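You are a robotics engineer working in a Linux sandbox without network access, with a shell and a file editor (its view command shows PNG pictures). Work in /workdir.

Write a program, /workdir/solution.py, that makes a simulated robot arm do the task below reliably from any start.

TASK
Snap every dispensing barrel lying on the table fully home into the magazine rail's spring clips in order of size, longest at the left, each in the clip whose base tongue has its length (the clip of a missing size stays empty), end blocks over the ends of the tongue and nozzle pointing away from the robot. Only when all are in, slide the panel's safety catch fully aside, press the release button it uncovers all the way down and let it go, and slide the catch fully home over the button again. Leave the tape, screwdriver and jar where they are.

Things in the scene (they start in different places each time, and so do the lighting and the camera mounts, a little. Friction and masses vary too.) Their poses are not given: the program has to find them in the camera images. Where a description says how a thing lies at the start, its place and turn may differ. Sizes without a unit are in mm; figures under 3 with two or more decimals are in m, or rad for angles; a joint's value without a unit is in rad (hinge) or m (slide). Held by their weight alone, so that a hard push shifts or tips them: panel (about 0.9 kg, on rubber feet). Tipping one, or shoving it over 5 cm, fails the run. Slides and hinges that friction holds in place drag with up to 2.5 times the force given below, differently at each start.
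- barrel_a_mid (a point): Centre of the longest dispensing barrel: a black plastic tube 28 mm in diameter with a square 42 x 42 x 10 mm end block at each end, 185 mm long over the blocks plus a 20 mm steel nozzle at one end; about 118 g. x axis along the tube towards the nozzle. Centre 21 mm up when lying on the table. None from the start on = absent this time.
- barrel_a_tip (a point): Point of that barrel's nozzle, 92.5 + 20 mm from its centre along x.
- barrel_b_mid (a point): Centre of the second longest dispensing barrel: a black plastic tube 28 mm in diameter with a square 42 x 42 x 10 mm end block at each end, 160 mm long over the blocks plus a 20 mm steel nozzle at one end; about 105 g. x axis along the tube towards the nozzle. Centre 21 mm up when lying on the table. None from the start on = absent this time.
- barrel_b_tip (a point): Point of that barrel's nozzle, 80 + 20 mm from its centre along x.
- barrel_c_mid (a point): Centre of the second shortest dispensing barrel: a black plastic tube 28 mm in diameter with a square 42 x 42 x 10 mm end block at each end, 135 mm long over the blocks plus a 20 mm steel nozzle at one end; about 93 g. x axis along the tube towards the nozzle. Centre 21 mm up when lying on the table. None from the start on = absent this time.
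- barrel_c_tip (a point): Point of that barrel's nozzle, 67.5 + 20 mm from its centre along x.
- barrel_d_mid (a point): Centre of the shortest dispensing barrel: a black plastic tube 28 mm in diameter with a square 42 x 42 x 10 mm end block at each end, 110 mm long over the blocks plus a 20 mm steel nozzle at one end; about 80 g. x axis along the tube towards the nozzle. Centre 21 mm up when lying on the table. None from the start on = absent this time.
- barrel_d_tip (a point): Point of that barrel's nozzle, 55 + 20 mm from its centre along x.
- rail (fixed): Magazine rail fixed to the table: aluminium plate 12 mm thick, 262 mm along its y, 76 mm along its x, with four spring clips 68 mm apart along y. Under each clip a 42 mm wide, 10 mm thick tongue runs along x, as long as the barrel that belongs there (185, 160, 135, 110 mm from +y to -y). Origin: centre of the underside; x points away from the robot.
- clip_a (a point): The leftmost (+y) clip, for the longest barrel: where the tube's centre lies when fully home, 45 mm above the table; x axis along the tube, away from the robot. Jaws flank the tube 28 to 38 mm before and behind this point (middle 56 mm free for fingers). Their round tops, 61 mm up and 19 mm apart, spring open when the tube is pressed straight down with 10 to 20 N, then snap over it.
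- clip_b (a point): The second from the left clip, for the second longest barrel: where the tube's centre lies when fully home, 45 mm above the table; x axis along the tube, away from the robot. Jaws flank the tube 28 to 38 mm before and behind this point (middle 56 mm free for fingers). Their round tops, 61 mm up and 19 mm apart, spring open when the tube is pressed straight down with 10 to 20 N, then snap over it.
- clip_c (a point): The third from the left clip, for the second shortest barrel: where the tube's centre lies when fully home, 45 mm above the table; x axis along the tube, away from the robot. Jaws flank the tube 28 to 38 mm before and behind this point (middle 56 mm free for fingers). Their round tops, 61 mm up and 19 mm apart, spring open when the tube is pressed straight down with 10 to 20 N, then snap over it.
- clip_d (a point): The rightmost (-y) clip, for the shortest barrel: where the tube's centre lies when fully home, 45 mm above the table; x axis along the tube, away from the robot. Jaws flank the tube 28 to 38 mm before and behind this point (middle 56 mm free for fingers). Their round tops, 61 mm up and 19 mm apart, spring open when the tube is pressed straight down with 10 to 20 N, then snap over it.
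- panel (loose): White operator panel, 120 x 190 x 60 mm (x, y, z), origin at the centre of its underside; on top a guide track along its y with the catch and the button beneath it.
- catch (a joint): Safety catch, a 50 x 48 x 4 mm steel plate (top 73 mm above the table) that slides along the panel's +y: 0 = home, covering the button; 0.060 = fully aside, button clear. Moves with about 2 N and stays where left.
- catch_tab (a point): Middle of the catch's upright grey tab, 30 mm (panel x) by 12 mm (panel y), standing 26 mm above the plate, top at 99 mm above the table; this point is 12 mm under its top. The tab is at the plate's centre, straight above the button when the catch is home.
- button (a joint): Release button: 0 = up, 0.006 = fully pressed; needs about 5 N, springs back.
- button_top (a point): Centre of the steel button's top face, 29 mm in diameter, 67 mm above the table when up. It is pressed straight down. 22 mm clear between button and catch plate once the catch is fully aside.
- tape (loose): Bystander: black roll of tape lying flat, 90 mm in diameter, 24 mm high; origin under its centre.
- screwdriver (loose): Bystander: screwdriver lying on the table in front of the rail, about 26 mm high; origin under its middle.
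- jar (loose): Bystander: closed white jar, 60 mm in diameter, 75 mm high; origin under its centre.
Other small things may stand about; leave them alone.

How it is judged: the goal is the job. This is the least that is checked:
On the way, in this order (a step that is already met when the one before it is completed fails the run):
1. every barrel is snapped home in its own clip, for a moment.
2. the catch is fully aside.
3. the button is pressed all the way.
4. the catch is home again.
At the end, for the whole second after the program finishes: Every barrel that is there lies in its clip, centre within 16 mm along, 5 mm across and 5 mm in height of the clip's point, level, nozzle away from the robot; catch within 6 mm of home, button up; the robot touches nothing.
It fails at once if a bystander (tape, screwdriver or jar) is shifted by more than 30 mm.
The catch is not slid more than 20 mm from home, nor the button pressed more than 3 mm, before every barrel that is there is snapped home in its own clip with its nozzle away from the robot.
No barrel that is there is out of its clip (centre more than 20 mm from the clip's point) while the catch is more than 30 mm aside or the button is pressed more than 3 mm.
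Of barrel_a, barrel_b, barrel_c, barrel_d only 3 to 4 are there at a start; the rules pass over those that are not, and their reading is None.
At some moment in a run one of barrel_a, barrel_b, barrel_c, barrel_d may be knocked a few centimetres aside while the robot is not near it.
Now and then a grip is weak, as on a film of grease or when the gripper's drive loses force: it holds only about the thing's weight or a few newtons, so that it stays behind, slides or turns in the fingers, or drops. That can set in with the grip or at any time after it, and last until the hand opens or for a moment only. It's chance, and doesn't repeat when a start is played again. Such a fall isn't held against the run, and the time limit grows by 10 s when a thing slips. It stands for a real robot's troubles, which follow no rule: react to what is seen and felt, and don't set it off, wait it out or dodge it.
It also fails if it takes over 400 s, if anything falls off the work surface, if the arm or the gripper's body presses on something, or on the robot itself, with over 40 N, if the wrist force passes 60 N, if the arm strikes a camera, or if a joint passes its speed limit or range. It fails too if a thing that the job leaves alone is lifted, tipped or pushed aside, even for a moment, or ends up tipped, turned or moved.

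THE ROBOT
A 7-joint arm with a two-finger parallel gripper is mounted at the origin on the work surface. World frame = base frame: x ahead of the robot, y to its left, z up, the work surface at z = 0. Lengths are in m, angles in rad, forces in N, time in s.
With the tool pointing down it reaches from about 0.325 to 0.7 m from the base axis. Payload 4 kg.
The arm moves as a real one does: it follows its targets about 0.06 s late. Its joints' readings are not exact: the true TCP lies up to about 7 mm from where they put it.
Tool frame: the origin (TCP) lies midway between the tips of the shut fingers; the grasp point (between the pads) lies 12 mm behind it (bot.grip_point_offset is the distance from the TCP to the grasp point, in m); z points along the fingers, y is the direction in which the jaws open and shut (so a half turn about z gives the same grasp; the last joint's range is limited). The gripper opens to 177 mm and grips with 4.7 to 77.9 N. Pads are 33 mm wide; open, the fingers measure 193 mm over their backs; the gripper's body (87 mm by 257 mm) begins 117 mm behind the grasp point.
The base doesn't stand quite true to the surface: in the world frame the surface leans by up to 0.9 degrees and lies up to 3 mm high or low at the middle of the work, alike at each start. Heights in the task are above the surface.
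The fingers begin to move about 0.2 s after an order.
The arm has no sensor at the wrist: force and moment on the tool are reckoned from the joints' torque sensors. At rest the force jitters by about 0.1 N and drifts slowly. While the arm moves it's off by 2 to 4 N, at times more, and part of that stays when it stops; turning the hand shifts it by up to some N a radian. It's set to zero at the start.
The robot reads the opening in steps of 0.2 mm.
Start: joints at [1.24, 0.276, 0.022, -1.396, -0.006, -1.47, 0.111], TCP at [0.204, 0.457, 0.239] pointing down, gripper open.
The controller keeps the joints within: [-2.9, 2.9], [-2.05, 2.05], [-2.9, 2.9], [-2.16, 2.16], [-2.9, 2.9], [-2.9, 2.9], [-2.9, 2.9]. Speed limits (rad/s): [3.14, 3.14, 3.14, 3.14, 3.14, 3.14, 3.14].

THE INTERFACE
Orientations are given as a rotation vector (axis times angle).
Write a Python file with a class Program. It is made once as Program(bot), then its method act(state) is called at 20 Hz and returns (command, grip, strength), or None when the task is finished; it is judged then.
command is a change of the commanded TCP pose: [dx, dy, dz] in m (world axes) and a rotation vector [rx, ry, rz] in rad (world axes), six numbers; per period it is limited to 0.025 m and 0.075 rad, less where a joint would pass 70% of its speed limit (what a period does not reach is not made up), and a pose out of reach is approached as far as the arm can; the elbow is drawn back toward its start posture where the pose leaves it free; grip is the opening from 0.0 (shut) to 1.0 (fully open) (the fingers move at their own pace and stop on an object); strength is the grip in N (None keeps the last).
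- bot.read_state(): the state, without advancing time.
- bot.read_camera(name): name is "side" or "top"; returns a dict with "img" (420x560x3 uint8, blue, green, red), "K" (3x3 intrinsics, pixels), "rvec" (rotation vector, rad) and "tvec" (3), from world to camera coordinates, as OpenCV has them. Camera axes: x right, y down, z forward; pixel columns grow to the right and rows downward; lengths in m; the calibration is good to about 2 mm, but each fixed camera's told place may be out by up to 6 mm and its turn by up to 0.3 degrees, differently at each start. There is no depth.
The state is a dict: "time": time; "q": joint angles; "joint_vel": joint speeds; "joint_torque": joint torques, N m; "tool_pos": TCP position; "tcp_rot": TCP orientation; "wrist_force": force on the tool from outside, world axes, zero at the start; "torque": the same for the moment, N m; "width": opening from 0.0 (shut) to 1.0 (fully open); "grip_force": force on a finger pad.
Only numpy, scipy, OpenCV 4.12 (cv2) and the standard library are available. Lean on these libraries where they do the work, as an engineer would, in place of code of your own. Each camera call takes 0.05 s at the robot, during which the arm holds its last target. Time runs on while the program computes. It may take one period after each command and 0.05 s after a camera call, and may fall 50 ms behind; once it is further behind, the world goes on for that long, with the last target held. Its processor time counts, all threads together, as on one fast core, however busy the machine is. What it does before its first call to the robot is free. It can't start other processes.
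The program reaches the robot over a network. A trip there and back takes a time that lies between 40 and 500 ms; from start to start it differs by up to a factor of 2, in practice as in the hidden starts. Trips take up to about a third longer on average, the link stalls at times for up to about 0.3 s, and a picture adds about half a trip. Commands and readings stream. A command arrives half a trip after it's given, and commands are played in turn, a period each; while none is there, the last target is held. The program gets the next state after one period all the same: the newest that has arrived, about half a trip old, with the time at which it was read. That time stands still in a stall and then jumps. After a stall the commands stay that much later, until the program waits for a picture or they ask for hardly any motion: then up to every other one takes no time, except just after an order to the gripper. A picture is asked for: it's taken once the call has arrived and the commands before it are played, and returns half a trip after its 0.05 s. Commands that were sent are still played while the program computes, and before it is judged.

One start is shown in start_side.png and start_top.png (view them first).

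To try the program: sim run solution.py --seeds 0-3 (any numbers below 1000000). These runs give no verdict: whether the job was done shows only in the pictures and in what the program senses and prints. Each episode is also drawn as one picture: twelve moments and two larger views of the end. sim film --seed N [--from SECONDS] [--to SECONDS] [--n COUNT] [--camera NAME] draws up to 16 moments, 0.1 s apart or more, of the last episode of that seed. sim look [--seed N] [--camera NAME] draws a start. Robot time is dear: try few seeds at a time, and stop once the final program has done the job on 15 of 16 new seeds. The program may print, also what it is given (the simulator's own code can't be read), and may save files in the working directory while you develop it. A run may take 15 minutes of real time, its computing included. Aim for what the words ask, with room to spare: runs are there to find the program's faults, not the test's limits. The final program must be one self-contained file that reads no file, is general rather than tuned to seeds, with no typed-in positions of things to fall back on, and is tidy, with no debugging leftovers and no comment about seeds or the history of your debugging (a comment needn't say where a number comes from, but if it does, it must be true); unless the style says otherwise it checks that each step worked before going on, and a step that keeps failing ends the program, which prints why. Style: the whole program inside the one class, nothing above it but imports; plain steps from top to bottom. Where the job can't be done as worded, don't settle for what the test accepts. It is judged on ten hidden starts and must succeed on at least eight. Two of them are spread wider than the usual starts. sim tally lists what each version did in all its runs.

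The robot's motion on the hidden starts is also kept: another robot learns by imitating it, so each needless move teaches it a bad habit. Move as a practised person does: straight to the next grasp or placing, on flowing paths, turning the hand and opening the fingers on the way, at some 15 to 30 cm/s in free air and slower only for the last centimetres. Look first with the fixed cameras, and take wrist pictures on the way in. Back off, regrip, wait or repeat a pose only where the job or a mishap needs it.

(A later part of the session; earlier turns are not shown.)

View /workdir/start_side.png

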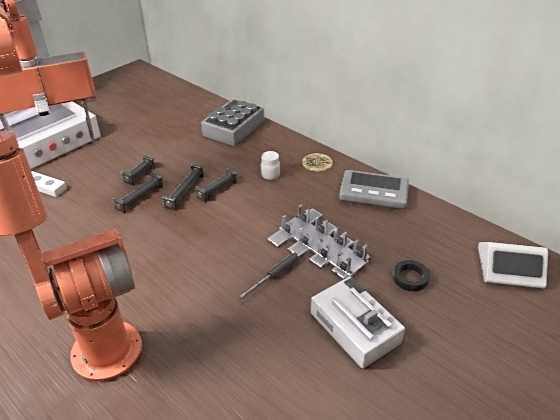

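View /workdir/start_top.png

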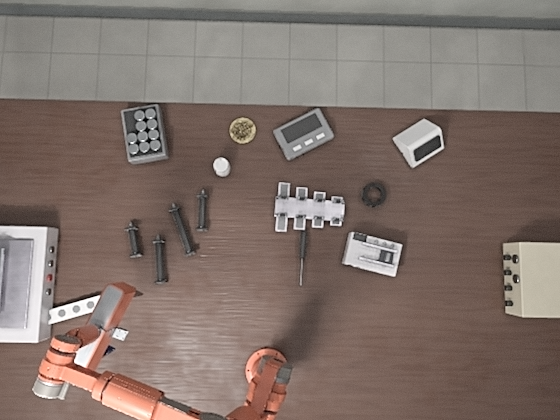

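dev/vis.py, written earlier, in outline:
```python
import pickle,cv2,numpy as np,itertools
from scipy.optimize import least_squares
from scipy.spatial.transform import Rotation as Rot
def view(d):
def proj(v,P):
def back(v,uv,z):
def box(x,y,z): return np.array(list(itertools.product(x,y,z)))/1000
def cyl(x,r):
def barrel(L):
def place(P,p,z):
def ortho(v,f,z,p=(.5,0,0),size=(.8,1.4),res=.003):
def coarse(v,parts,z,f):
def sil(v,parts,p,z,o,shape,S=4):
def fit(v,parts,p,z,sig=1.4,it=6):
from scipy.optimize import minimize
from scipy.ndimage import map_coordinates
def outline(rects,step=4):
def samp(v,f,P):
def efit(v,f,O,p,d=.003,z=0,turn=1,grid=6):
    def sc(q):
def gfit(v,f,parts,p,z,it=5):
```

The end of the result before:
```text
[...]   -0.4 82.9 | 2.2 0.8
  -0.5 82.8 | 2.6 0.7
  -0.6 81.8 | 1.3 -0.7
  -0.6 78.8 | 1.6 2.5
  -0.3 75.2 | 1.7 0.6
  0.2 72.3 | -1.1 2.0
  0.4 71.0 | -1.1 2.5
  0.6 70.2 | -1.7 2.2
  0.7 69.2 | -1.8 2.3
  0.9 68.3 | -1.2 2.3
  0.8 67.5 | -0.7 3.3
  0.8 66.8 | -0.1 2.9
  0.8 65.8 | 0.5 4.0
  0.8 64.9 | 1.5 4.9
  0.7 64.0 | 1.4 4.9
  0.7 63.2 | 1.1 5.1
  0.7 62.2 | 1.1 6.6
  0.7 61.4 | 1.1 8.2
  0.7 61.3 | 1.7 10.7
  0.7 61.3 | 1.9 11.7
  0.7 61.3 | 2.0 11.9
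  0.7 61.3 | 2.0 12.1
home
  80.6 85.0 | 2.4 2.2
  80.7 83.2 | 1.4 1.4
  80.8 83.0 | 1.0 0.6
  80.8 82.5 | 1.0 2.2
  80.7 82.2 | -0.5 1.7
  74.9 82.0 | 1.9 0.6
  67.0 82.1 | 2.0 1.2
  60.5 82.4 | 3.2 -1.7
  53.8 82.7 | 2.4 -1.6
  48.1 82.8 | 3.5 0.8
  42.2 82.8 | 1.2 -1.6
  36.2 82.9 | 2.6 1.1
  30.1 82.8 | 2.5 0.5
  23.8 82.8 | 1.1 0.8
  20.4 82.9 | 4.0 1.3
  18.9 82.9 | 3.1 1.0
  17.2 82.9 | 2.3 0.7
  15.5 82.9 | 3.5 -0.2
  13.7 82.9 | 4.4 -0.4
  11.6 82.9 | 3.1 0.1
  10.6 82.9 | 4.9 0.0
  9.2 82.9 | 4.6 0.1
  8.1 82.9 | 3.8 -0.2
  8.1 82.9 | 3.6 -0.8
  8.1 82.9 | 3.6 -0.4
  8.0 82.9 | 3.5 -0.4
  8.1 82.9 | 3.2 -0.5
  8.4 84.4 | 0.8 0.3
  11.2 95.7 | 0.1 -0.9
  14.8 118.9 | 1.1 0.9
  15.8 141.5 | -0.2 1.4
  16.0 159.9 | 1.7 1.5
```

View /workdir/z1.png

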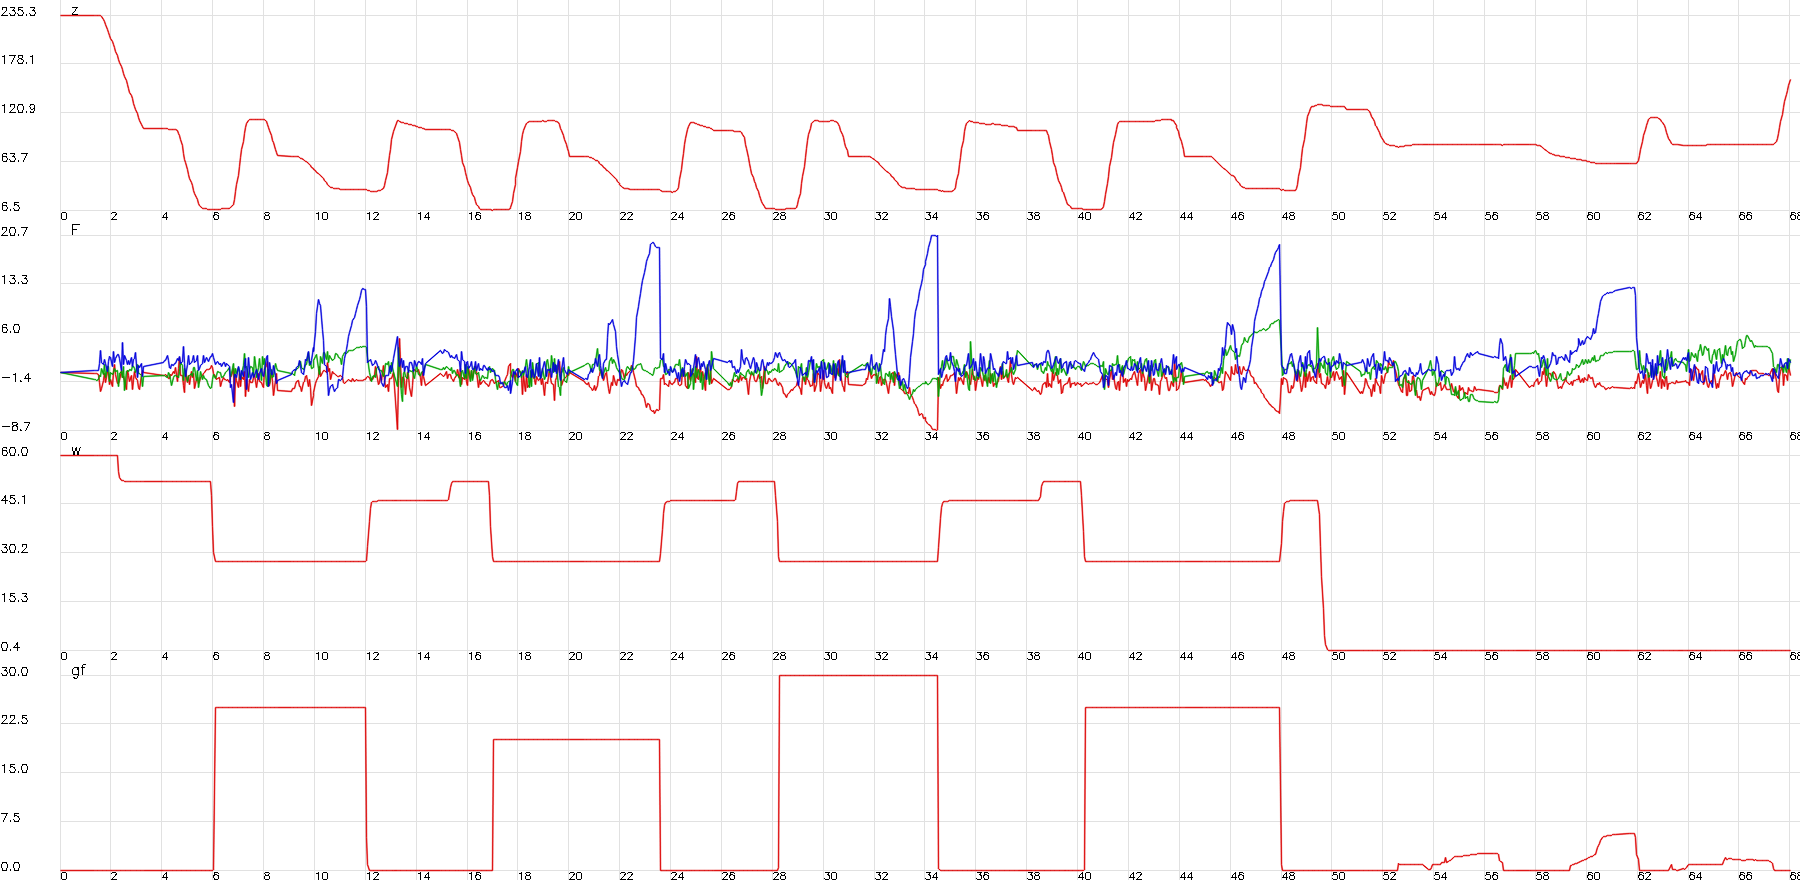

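```bash
cd /workdir; cat > dev/l.py <<'E'
from vis import *
log,pics,info=pickle.load(open('data/x2.pkl','rb'))
g=lambda k:np.array([l[1][k] for l in log]);t=g('time');c=np.array([l[3] for l in log]);tag=np.array([l[0] for l in log]);G=g('grip_force');W=g('width')*177
cc=info[1];u=np.array([-np.sin(cc[3]),np.cos(cc[3]),0])
for n in('aside','home'):
    print(n,' '.join('%.1f:%.2f'%((c[i,:3]-cc[:3])@u*1e3,G[i]) for i in np.where(tag==n)[0]), set(W[tag==n].round(1)))
print(' '.join('%.1f:%.2f'%(c[i,2]*1e3,G[i]) for i in np.where(tag=='button')[0]))
rows=[]
for cam in('top','side'):
  r=[]
  for p in [pics[0]]+pics[-5:]:
    v=view(p[cam]);r.append(ortho(v,v['img'],.073,cc[[0,1,3]]+[0,.03,0],(.26,.26),.0008)[0])
  rows.append(np.hstack(r))
cv2.imwrite('z1.png',np.vstack(rows))
cv2.imwrite('z2.png',np.vstack([np.hstack([cv2.resize(pics[i][cam]['img'][60:340,80:440],None,fx=1.4,fy=1.4,interpolation=2) for i in js for cam in('top','side')]) for js in((1,2),(3,5),(7,8),(9,13))]))
E
python3 dev/l.py
```

View /workdir/z1.png

View /workdir/z2.png

View /workdir/pics/film_26_11.png

```text
aside -21.7:0.00 -21.8:0.00 -21.8:0.00 -21.9:0.00 -21.9:0.00 -21.7:0.00 -21.4:0.00 -21.0:0.00 -20.4:0.00 -18.8:0.00 -16.4:0.94 -15.0:0.80 -13.4:0.82 -10.8:0.82 -8.4:0.82 -6.2:0.82 -3.9:0.82 -2.0:0.81 0.5:0.81 2.3:0.81 4.8:0.81 6.8:0.81 8.5:0.81 10.6:0.81 12.9:0.81 14.6:0.81 17.0:0.81 18.6:0.81 21.0:0.81 23.0:0.81 23.0:0.81 23.0:0.81 23.0:0.81 23.0:0.81 29.0:0.00 29.0:0.04 29.0:0.34 29.3:0.81 30.8:0.82 33.2:0.83 35.0:0.84 37.4:0.83 39.0:0.82 39.9:0.81 40.7:1.12 40.7:1.18 40.7:1.21 40.7:1.87 40.7:1.12 40.7:1.31 40.7:1.51 40.7:1.45 40.7:1.57 41.2:1.99 42.3:2.00 43.3:2.02 44.2:2.03 45.5:2.08 46.4:2.09 46.9:2.10 47.9:2.14 48.7:2.17 49.3:2.18 49.9:2.20 50.6:2.22 51.1:2.24 51.5:2.27 51.8:2.33 52.0:2.33 52.1:2.40 52.1:2.42 52.3:2.45 52.4:2.49 52.7:2.54 52.7:2.59 52.7:2.59 52.7:2.58 52.7:2.59 52.7:2.43 52.6:1.49 52.6:1.24 52.5:1.11 51.7:0.00 47.7:0.00 41.2:0.00 35.6:0.00 27.3:0.00 20.1:0.00 12.8:0.00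 7.4:0.00 3.8:0.00 {np.float64(0.4)}
home 80.6:0.81 80.7:0.00 80.7:0.15 80.7:0.10 80.8:0.00 80.8:0.00 80.8:0.00 80.8:0.00 80.8:0.00 80.8:0.17 80.8:0.12 80.7:0.20 80.7:0.39 80.1:0.91 77.5:0.86 74.9:0.84 72.3:0.83 69.3:0.81 67.0:0.80 64.7:0.81 62.4:0.80 60.5:0.80 58.3:0.80 55.9:0.80 53.8:0.80 52.2:0.80 50.1:0.79 48.1:0.79 45.8:0.80 43.8:0.79 42.2:0.79 39.8:0.79 38.2:0.80 36.2:0.80 34.1:0.80 31.7:0.80 30.1:0.80 28.1:0.80 26.1:0.81 23.8:0.80 22.0:0.79 20.8:1.30 20.4:1.88 19.8:1.66 19.3:1.69 18.9:1.74 18.4:1.72 17.8:1.70 17.2:1.69 16.7:1.65 16.1:1.63 15.5:1.61 15.0:1.60 14.3:1.59 13.7:1.58 13.1:1.52 12.3:1.49 11.6:1.47 11.3:1.51 10.9:1.60 10.6:1.62 10.2:1.61 9.6:1.58 9.2:1.57 8.7:1.55 8.3:1.53 8.1:1.56 8.1:1.53 8.0:1.49 8.1:1.48 8.1:1.46 8.1:1.46 8.1:1.45 8.0:1.44 8.1:1.44 8.0:1.43 8.0:1.41 8.1:1.36 8.1:1.24 8.1:1.00 8.2:0.18 8.4:0.00 8.9:0.00 9.4:0.00 11.2:0.00 13.0:0.00 13.9:0.00 14.8:0.00 15.3:0.00 15.7:0.00 15.8:0.00 15.9:0.00 15.8:0.00 16.0:0.00 {np.float64(0.4)}
82.9:0.00 82.9:0.00 82.9:0.00 82.9:0.00 82.9:0.00 82.9:0.00 82.8:0.00 82.6:0.00 82.2:0.00 81.8:0.00 81.0:0.00 79.9:0.00 78.8:0.00 77.5:0.00 76.1:0.00 75.2:0.00 74.1:0.00 73.1:0.00 72.3:0.00 71.8:0.00 71.4:0.00 71.0:0.00 70.7:0.00 70.4:0.00 70.2:0.00 69.9:0.00 69.6:0.00 69.2:0.00 68.9:0.00 68.6:0.00 68.3:0.00 68.0:0.00 67.7:0.00 67.5:0.67 67.3:0.72 67.1:0.79 66.8:0.87 66.4:0.98 66.2:1.05 65.8:1.16 65.7:1.20 65.3:1.33 64.9:1.43 64.7:1.51 64.3:1.61 64.0:1.68 63.7:1.78 63.5:1.86 63.2:1.95 62.8:2.05 62.5:2.14 62.2:2.23 61.9:2.32 61.6:2.40 61.4:3.49 61.4:3.74 61.3:4.09 61.3:4.56 61.3:4.93 61.3:5.09 61.3:5.18 61.3:5.23 61.3:5.27 61.3:5.30 61.3:5.32 61.3:5.36 61.3:5.39 61.3:5.43
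```

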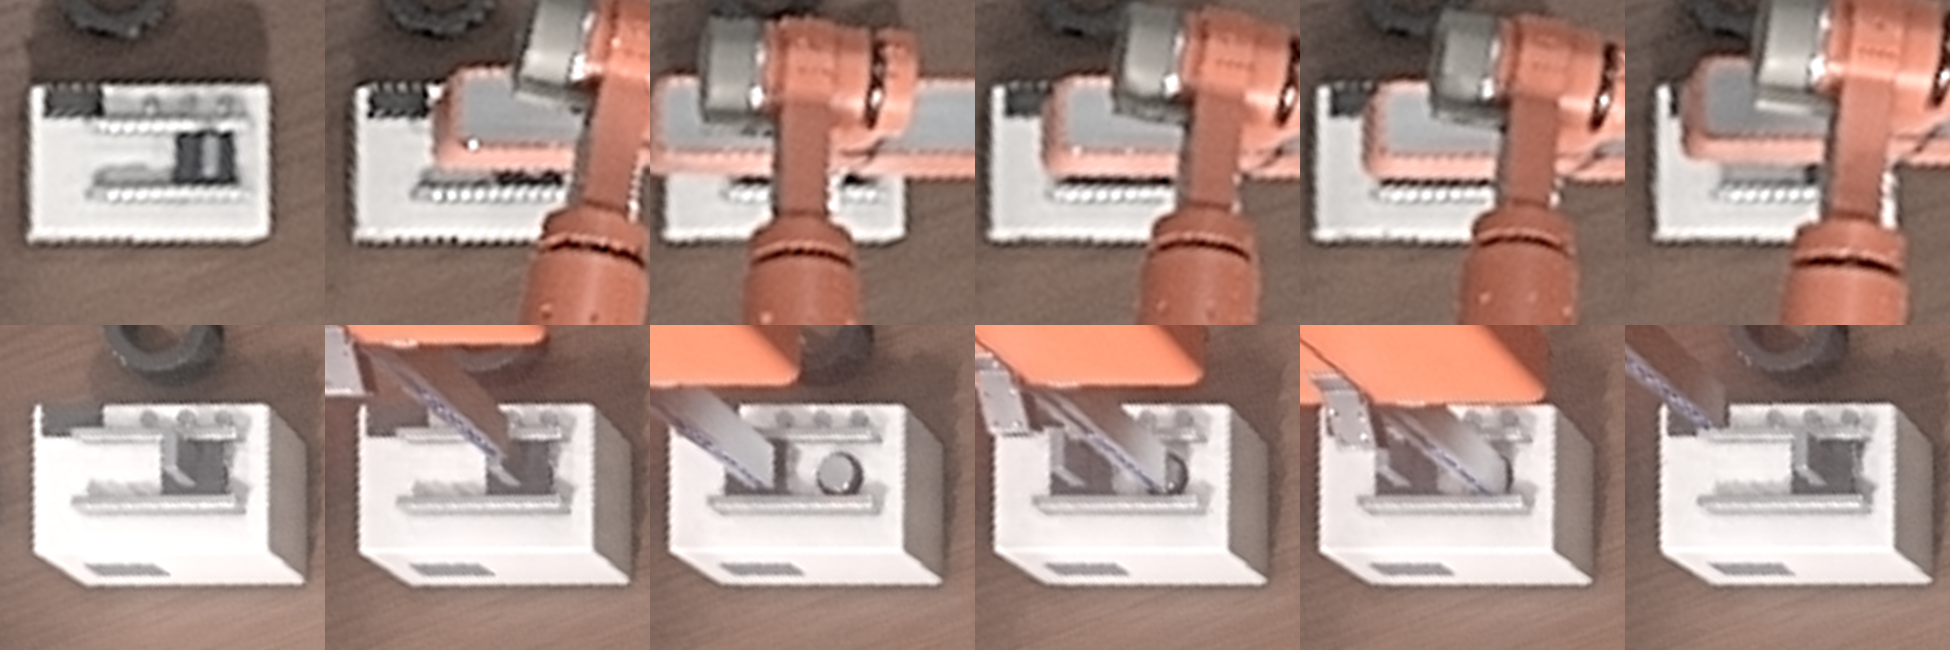

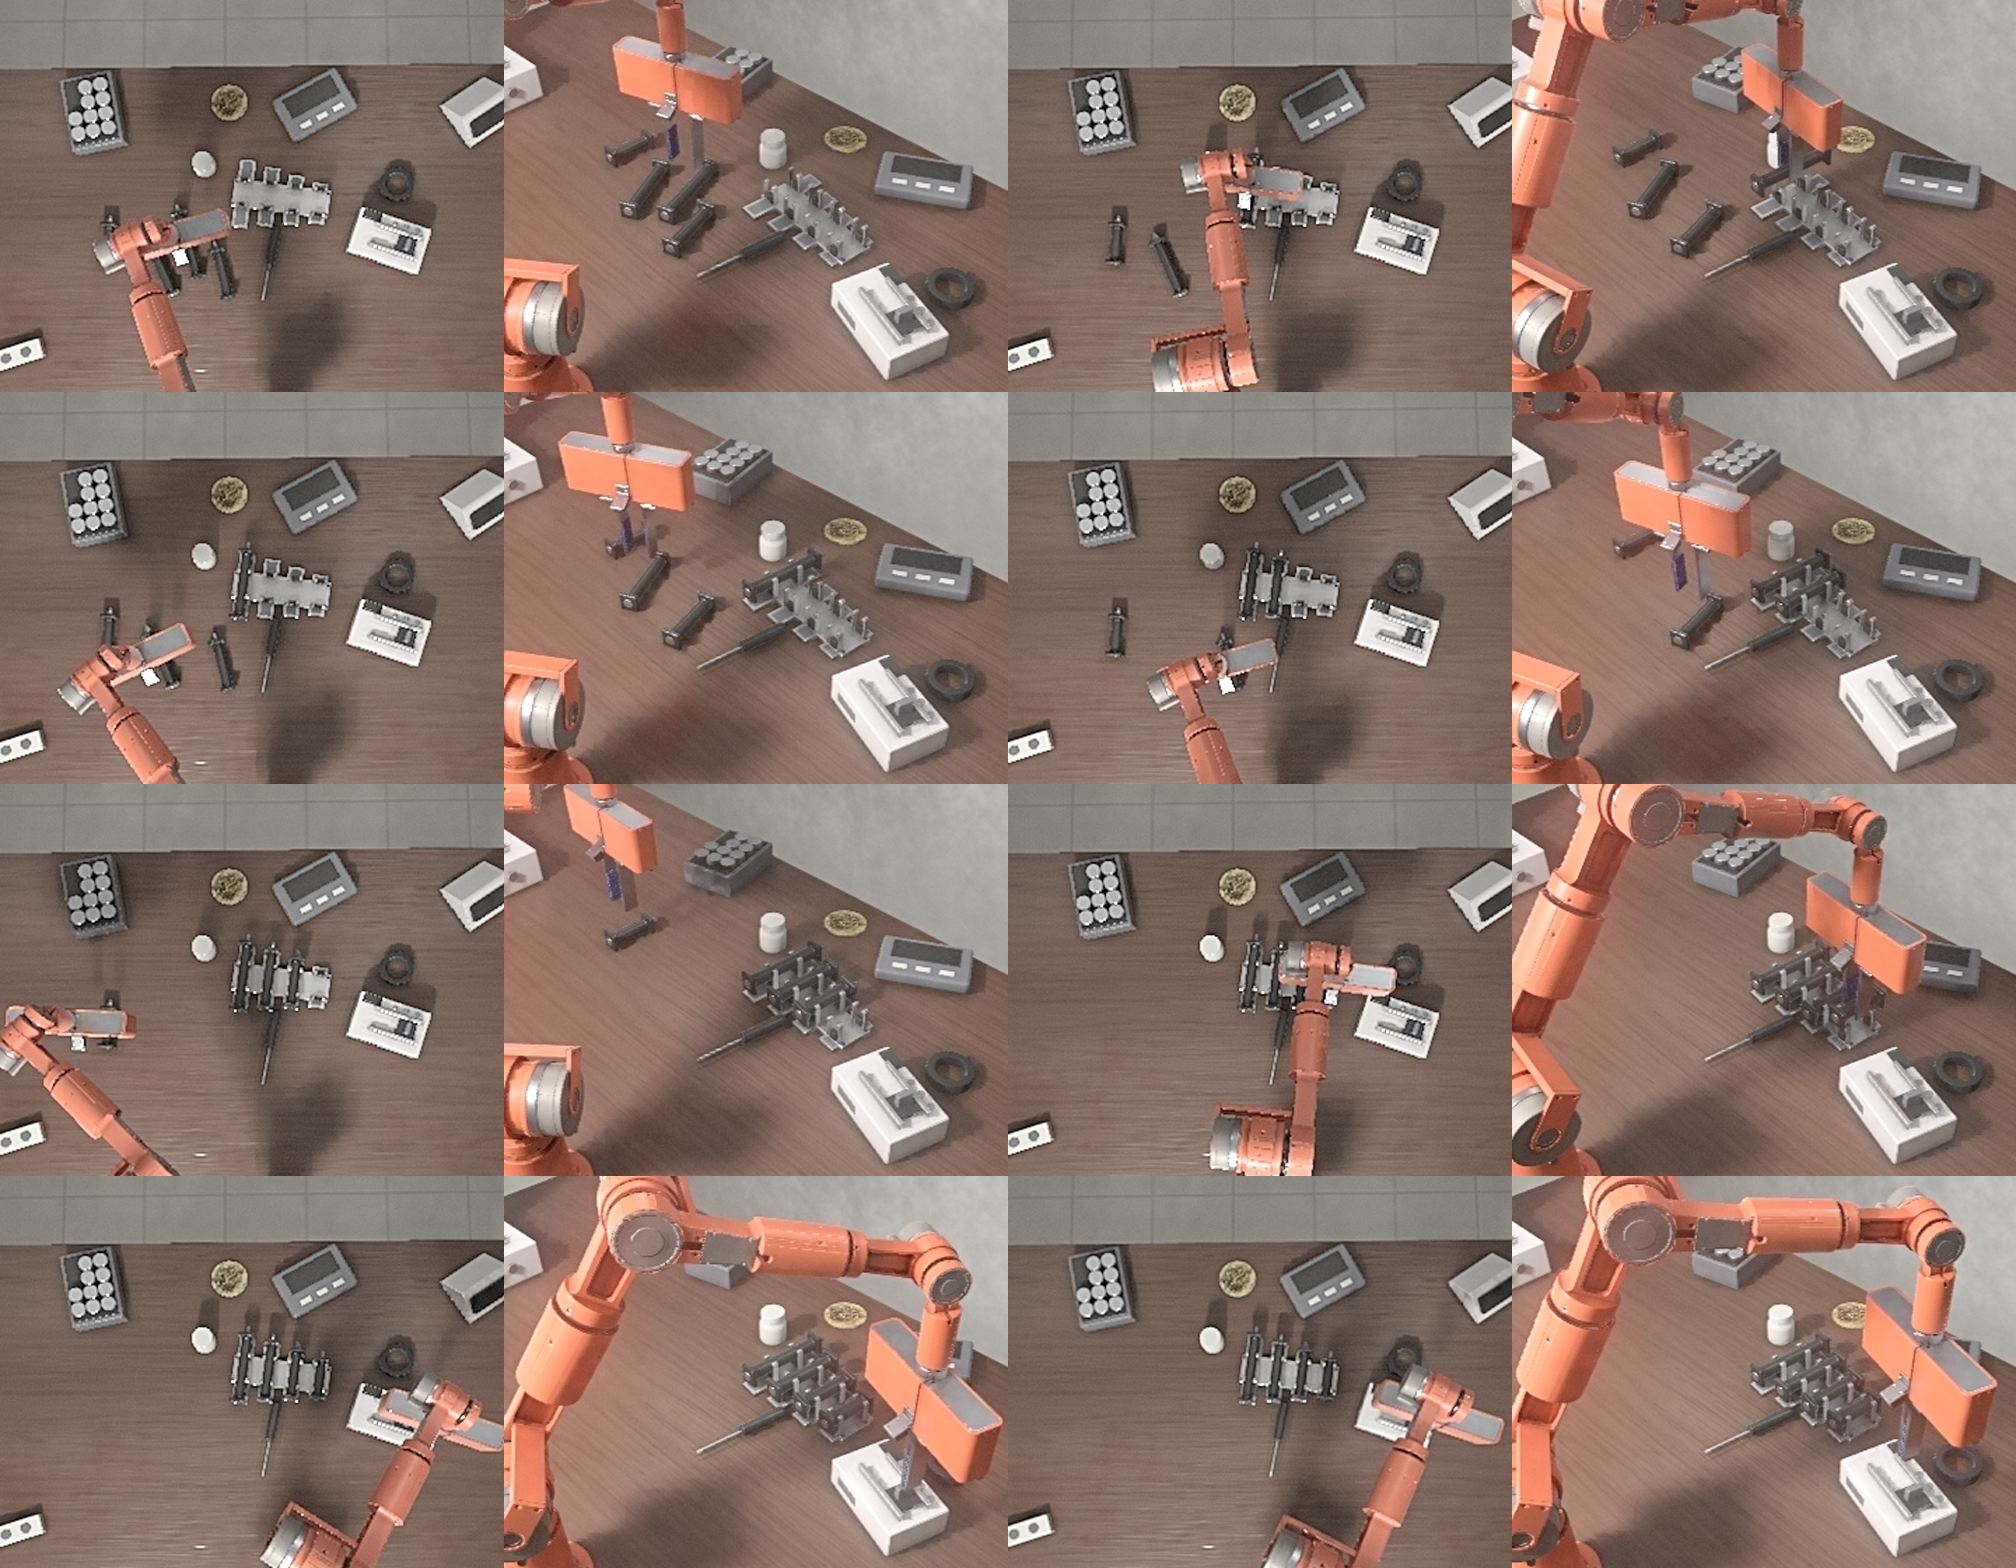

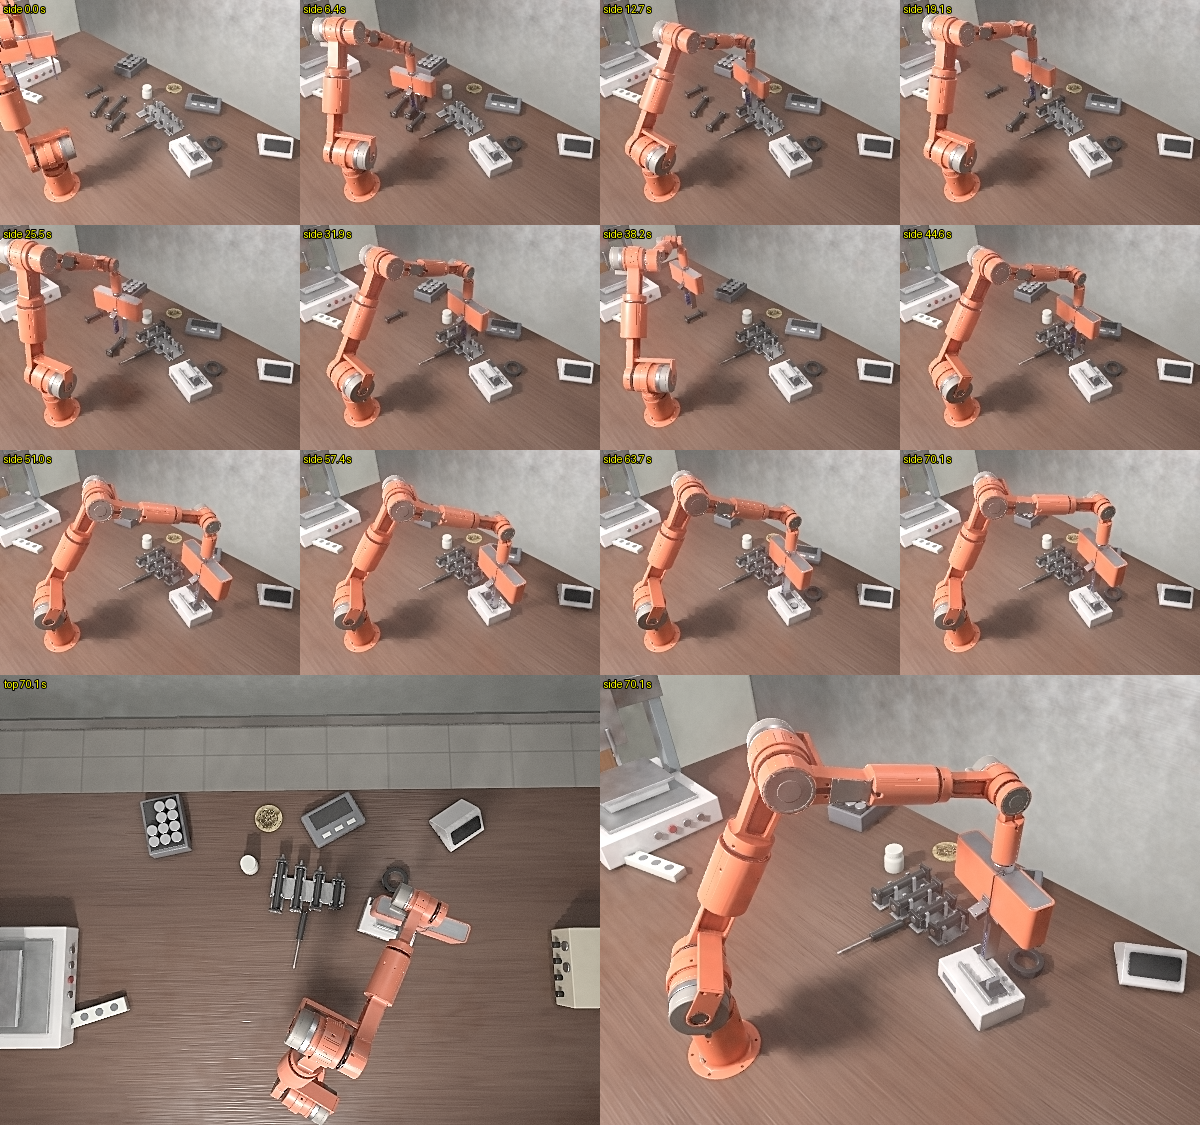

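```bash
cd /workdir; python3 - <<'E'
s=open('dev/x2.py').read()
a=s.index("        T.dark=T.neutral;B={}")
s=s[:a]+'''        c2,_=p.fit_edges(S,-S.light,PL,c,turn=0)
        p.info=(r,c,c2,np.r_[p.place([0,-.045,0],pa),pa[3]])
        loc=lambda y,z:np.r_[p.place([0,y,z],c),c[3]]
        p.opening=0
        yield from p.move((loc(-.028,.13),.4));yield from p.wait(.5);p.goal=p.tool()
        yield from p.move((loc(-.028,.085),.08));p.tag='aside'
        yield from p.move((loc(-.010,.085),.02),(loc(.038,.085),.05),(loc(.051,.085),.02));yield from p.wait(.3);p.tag='over'
        yield from p.move((loc(.045,.115),.15),(loc(.092,.115),.15),(loc(.092,.091),.08));p.tag='home'
        yield from p.move((loc(.025,.083),.05),(loc(.008,.079),.02));yield from p.wait(.4)
'''
s=s.replace("open('data/x2.pkl','wb')","open('data/x3_%d.pkl'%__import__('time').time_ns(),'wb')").replace("p.pic();T,S","T,S")
open('dev/x3.py','w').write(s)
E
for s in 0 2 3 4 7 8 13 17 20 21; do sim run dev/x3.py --seeds $s | head -1; done
cat > dev/m.py <<'E'
from vis import *;import glob
for f in sorted(glob.glob('data/x3_*')):
    log,pics,(r,cc,c2,c3)=pickle.load(open(f,'rb'))
    G=np.array([l[1]['grip_force'] for l in log])*2;c=np.array([l[3] for l in log]);tag=np.array([l[0] for l in log])
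    u=np.array([-np.sin(cc[3]),np.cos(cc[3]),0]);y=(c[:,:3]-cc[:3])@u*1e3
    print(cc.round(3),'side %.1f panel %.1f'%((c2-cc)[:3]@u*1e3,(c3-cc)[:3]@u*1e3))
    m=np.where(tag=='aside')[0];k=m[np.argmax(G[m]>.2)];print('  contact %.1f..%.1f drag %.2f'%(y[k-1],y[k],np.median(G[m][(y[m]>0)&(y[m]<30)])),' '.join('%.1f:%.1f'%(y[i],G[i]) for i in m if y[i]>37))
    m=np.where(tag=='home')[0];k=m[np.argmax(G[m]>.2)];print('  contact %.1f..%.1f drag %.2f'%(y[k-1],y[k],np.median(G[m][(y[m]>30)&(y[m]<60)])),' '.join('%.1f:%.1f'%(y[i],G[i]) for i in m if y[i]<27))
E
python3 dev/m.py
```

```text
seed 0: ran (14.05 s, 0.33 s of it while the program computed)
seed 2: ran (14.48 s, 0.5 s of it while the program computed)
seed 3: ran (13.98 s, 0.37 s of it while the program computed)
seed 4: ran (13.72 s, 0.17 s of it while the program computed)
seed 7: ran (13.94 s, 0.4 s of it while the program computed)
seed 8: ran (14.3 s, 0.28 s of it while the program computed)
seed 13: ran (13.77 s, 0.41 s of it while the program computed)
seed 17: ran (14.02 s, 0.43 s of it while the program computed)
seed 20: ran (14.12 s, 0.18 s of it while the program computed)
seed 21: ran (13.87 s, 0.38 s of it while the program computed)
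[ 0.53  -0.33   0.     0.094] side -2.1 panel -2.5
  contact -16.6..-16.3 drag 1.75 37.7:1.7 39.2:1.7 40.5:1.7 41.3:1.7 41.4:2.2 41.4:2.1 41.5:4.1 42.2:4.0 43.2:4.0 45.3:3.9 46.7:3.9 47.1:3.9 48.9:4.0 49.5:4.0 49.9:4.1 50.3:4.1 50.4:4.1
  contact 85.4..83.1 drag 1.82 25.8:1.8 24.1:1.8 23.0:5.3 23.0:5.6 23.0:8.0 22.9:9.1 22.2:7.1 21.3:7.5 20.3:7.4 19.4:7.6 18.5:7.4 17.5:7.5 16.7:7.6 15.5:7.6 14.7:7.6 13.7:7.5 12.8:7.5 11.9:7.4 11.3:7.4 11.0:7.4 11.0:7.5 10.9:7.5 10.9:7.6 10.9:7.6 10.9:7.7
[ 0.437 -0.524  0.    -0.38 ] side -0.6 panel -2.7
  contact -17.4..-17.0 drag 3.01 38.0:3.0 38.9:2.9 40.1:2.9 41.0:3.0 41.3:4.5 41.9:4.4 43.0:4.5 43.8:4.5 45.0:4.5 46.0:4.5 46.7:4.5 47.7:4.5 48.4:4.4 48.8:4.4 48.9:4.3 49.1:4.3 49.4:4.7
  contact 86.4..83.5 drag 3.20 26.5:3.2 25.1:3.2 23.6:6.4 23.6:6.5 23.5:8.5 23.5:9.2 23.4:11.0 23.3:11.5 22.3:11.2 21.5:11.7 20.9:11.6 20.4:12.4 19.7:12.8 19.0:13.2 18.2:13.7 17.2:12.7 16.6:13.0 15.9:13.6 15.2:14.0 14.6:12.5 14.4:13.2 14.4:13.5 14.4:13.6 14.4:13.8 14.4:13.7
[ 0.509 -0.441  0.    -0.235] side 0.0 panel -3.1
  contact -16.8..-16.0 drag 2.75 37.3:2.7 37.3:2.7 39.6:2.7 40.7:2.7 41.1:2.6 41.3:2.7 42.1:3.8 42.3:4.1 42.7:4.0 43.8:4.1 44.9:4.1 46.4:4.1 47.0:4.1 48.4:4.1 49.2:4.1 49.5:4.1 49.6:4.0 49.7:4.0 49.9:4.0
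  contact 85.5..82.5 drag 2.91 25.6:2.9 24.1:2.8 23.5:6.5 23.4:8.0 23.4:8.9 23.2:8.9 22.5:9.2 21.8:9.6 21.0:8.6 20.4:9.2 19.8:9.2 18.5:9.2 17.7:9.2 16.8:9.3 15.8:9.4 14.8:9.4 13.9:9.3 13.1:9.2 12.5:9.2 12.2:9.1 12.0:9.3 12.0:9.2 12.0:9.3 12.0:9.3 12.0:9.4 12.0:9.4
[ 0.375 -0.348  0.    -0.361] side -1.9 panel -1.3
  contact -15.9..-15.5 drag 1.67 37.7:1.7 39.0:1.6 40.1:1.6 41.2:1.6 42.2:1.6 43.2:1.6 43.8:2.9 43.7:2.3 43.8:4.1 43.8:3.7 43.9:3.5 44.8:3.6 46.3:3.7 47.7:3.8 48.8:3.8
  contact 84.5..82.3 drag 1.75 25.9:1.7 24.3:1.7 23.6:5.3 23.5:6.7 23.5:8.6 23.0:7.9 22.4:8.0 21.5:8.9 21.0:8.6 20.2:9.4 19.1:9.1 18.3:9.1 17.5:9.0 16.8:9.0 15.9:9.0 15.3:8.9 14.1:8.9 13.2:8.8 12.8:8.9 12.5:9.1 12.5:9.1 12.5:8.8 12.5:8.6
[ 0.542 -0.332  0.     0.111] side -1.4 panel -2.3
  contact -19.9..-19.1 drag 3.02 37.4:3.0 39.1:2.9 40.5:2.9 41.5:2.9 42.1:2.9 42.8:2.9 43.8:2.9 44.3:2.9 45.5:3.1 46.6:3.0 48.0:2.9 48.7:2.9 49.7:2.9 50.7:2.9 51.2:2.9 51.5:3.0 51.6:3.0 51.6:3.0
  contact 82.3..79.6 drag 3.26 26.2:3.2 24.7:3.2 23.3:3.2 22.2:3.2 21.4:3.2 20.2:3.2 19.8:6.0 19.8:7.8 19.8:7.8 19.8:7.8 19.8:7.8 19.8:7.8 19.8:7.8 17.9:10.7 17.9:10.9 17.9:13.1 17.8:15.2 17.1:12.1 16.0:13.6 15.8:13.5 14.3:13.8 13.7:14.2 13.3:12.6 13.3:13.0 13.2:13.2 13.2:13.4
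[ 0.53  -0.386  0.    -0.047] side 0.2 panel -2.1
  contact -14.9..-14.4 drag 2.42 38.7:2.4 39.9:2.4 40.8:2.4 42.0:2.4 43.2:2.4 44.3:2.4 44.6:3.3 44.8:3.4 45.2:3.5 46.1:3.6 46.8:3.5 49.2:3.5
  contact 82.8..80.6 drag 2.56 25.4:2.5 24.0:2.5 22.5:2.5 21.5:2.5 21.3:5.0 21.2:7.0 20.9:6.1 20.5:6.2 19.2:6.2 18.2:6.3 17.3:6.3 16.5:6.4 16.0:6.4 14.5:6.4 13.7:6.4 12.7:6.4 11.7:6.3 10.9:6.2 10.4:6.2 10.1:6.2 10.1:6.3
[ 0.334 -0.301  0.    -0.267] side -0.4 panel -2.9
  contact -17.2..-15.9 drag 1.85 37.3:1.8 38.9:1.8 40.4:1.8 41.0:1.9 41.1:3.7 41.7:3.6 42.9:3.6 43.6:3.6 45.4:3.7 46.6:3.7 47.7:3.6 48.8:3.6 49.6:3.6 50.3:3.6 50.8:3.6 51.1:3.7
  contact 83.3..80.5 drag 1.95 25.1:1.9 23.6:1.9 22.6:1.9 20.8:1.9 20.0:4.3 20.0:6.1 19.9:8.2 19.9:9.5 19.1:8.3 18.1:8.5 17.2:8.6 16.4:8.7 15.6:8.7 14.6:8.7 13.9:8.8 12.9:8.6 11.9:8.5 11.2:8.4 10.8:8.4 10.6:8.7 10.6:8.9 10.6:8.6 10.6:8.5 10.7:8.1
[ 0.479 -0.348  0.     0.083] side -1.4 panel -1.8
  contact -19.4..-18.9 drag 3.23 38.2:3.2 39.8:3.2 41.1:3.2 42.0:3.2 42.7:3.2 43.6:3.1 43.9:3.1 44.9:3.1 45.2:3.1 46.2:3.1 47.3:3.3 48.8:3.4 50.3:3.5 51.0:3.1 51.3:3.5 51.5:3.5
  contact 82.5..79.9 drag 3.48 26.8:3.4 25.5:3.4 23.4:3.4 22.3:3.4 21.3:3.4 20.4:3.4 19.9:5.4 19.8:7.9 19.7:9.7 19.6:12.1 19.6:13.4 19.3:13.6 18.2:13.2 17.2:14.1 16.6:14.9 15.9:15.8 15.3:12.9 14.3:13.1 13.8:13.1 13.3:13.1 13.0:13.4 13.0:13.4 12.9:13.6 12.9:13.9 12.9:14.2
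[ 0.437 -0.441  0.     0.134] side -0.1 panel -3.3
  contact -19.6..-18.2 drag 2.96 38.4:2.9 39.7:2.9 40.7:2.9 41.5:2.9 42.5:2.9 43.3:2.9 44.4:2.9 45.3:2.9 46.3:2.9 46.9:3.6 48.0:3.5 49.0:3.5 49.9:3.5 50.4:3.6 50.8:3.6
  contact 83.1..80.6 drag 3.14 25.4:3.1 24.5:3.1 22.4:3.0 21.6:3.0 21.0:3.2 20.9:6.3 20.3:6.6 19.7:6.1 18.4:6.3 17.2:6.4 16.5:6.4 15.7:6.4 14.7:6.4 13.6:6.4 12.7:6.4 11.7:6.4 10.8:6.3 10.1:6.2 9.6:6.2 9.3:6.3 9.3:6.4 9.2:6.5 9.2:6.6
[ 0.488 -0.403  0.    -0.382] side -0.8 panel -1.2
  contact -15.6..-14.9 drag 1.90 37.9:1.8 39.2:1.8 40.3:1.8 41.2:1.8 41.6:1.8 41.6:1.8 44.0:1.8 45.0:3.6 44.9:2.3 44.9:2.5 45.0:3.6 45.6:3.9 46.8:4.1 47.5:4.1 48.5:4.1 48.8:4.0 48.8:3.9 48.8:4.1 48.8:4.0
  contact 86.8..83.5 drag 2.02 25.3:2.0 23.7:1.9 23.4:4.7 23.3:6.9 23.2:8.3 23.2:9.5 22.8:9.2 22.2:9.1 21.6:9.8 20.8:9.8 20.0:10.3 19.5:10.5 18.6:9.6 17.8:9.5 16.9:9.6 16.4:9.7 15.3:9.6 14.6:9.7 14.0:9.5 13.7:9.7 13.6:9.8 13.6:9.8 13.6:9.9 13.6:10.0 13.6:10.1 13.6:10.2
```

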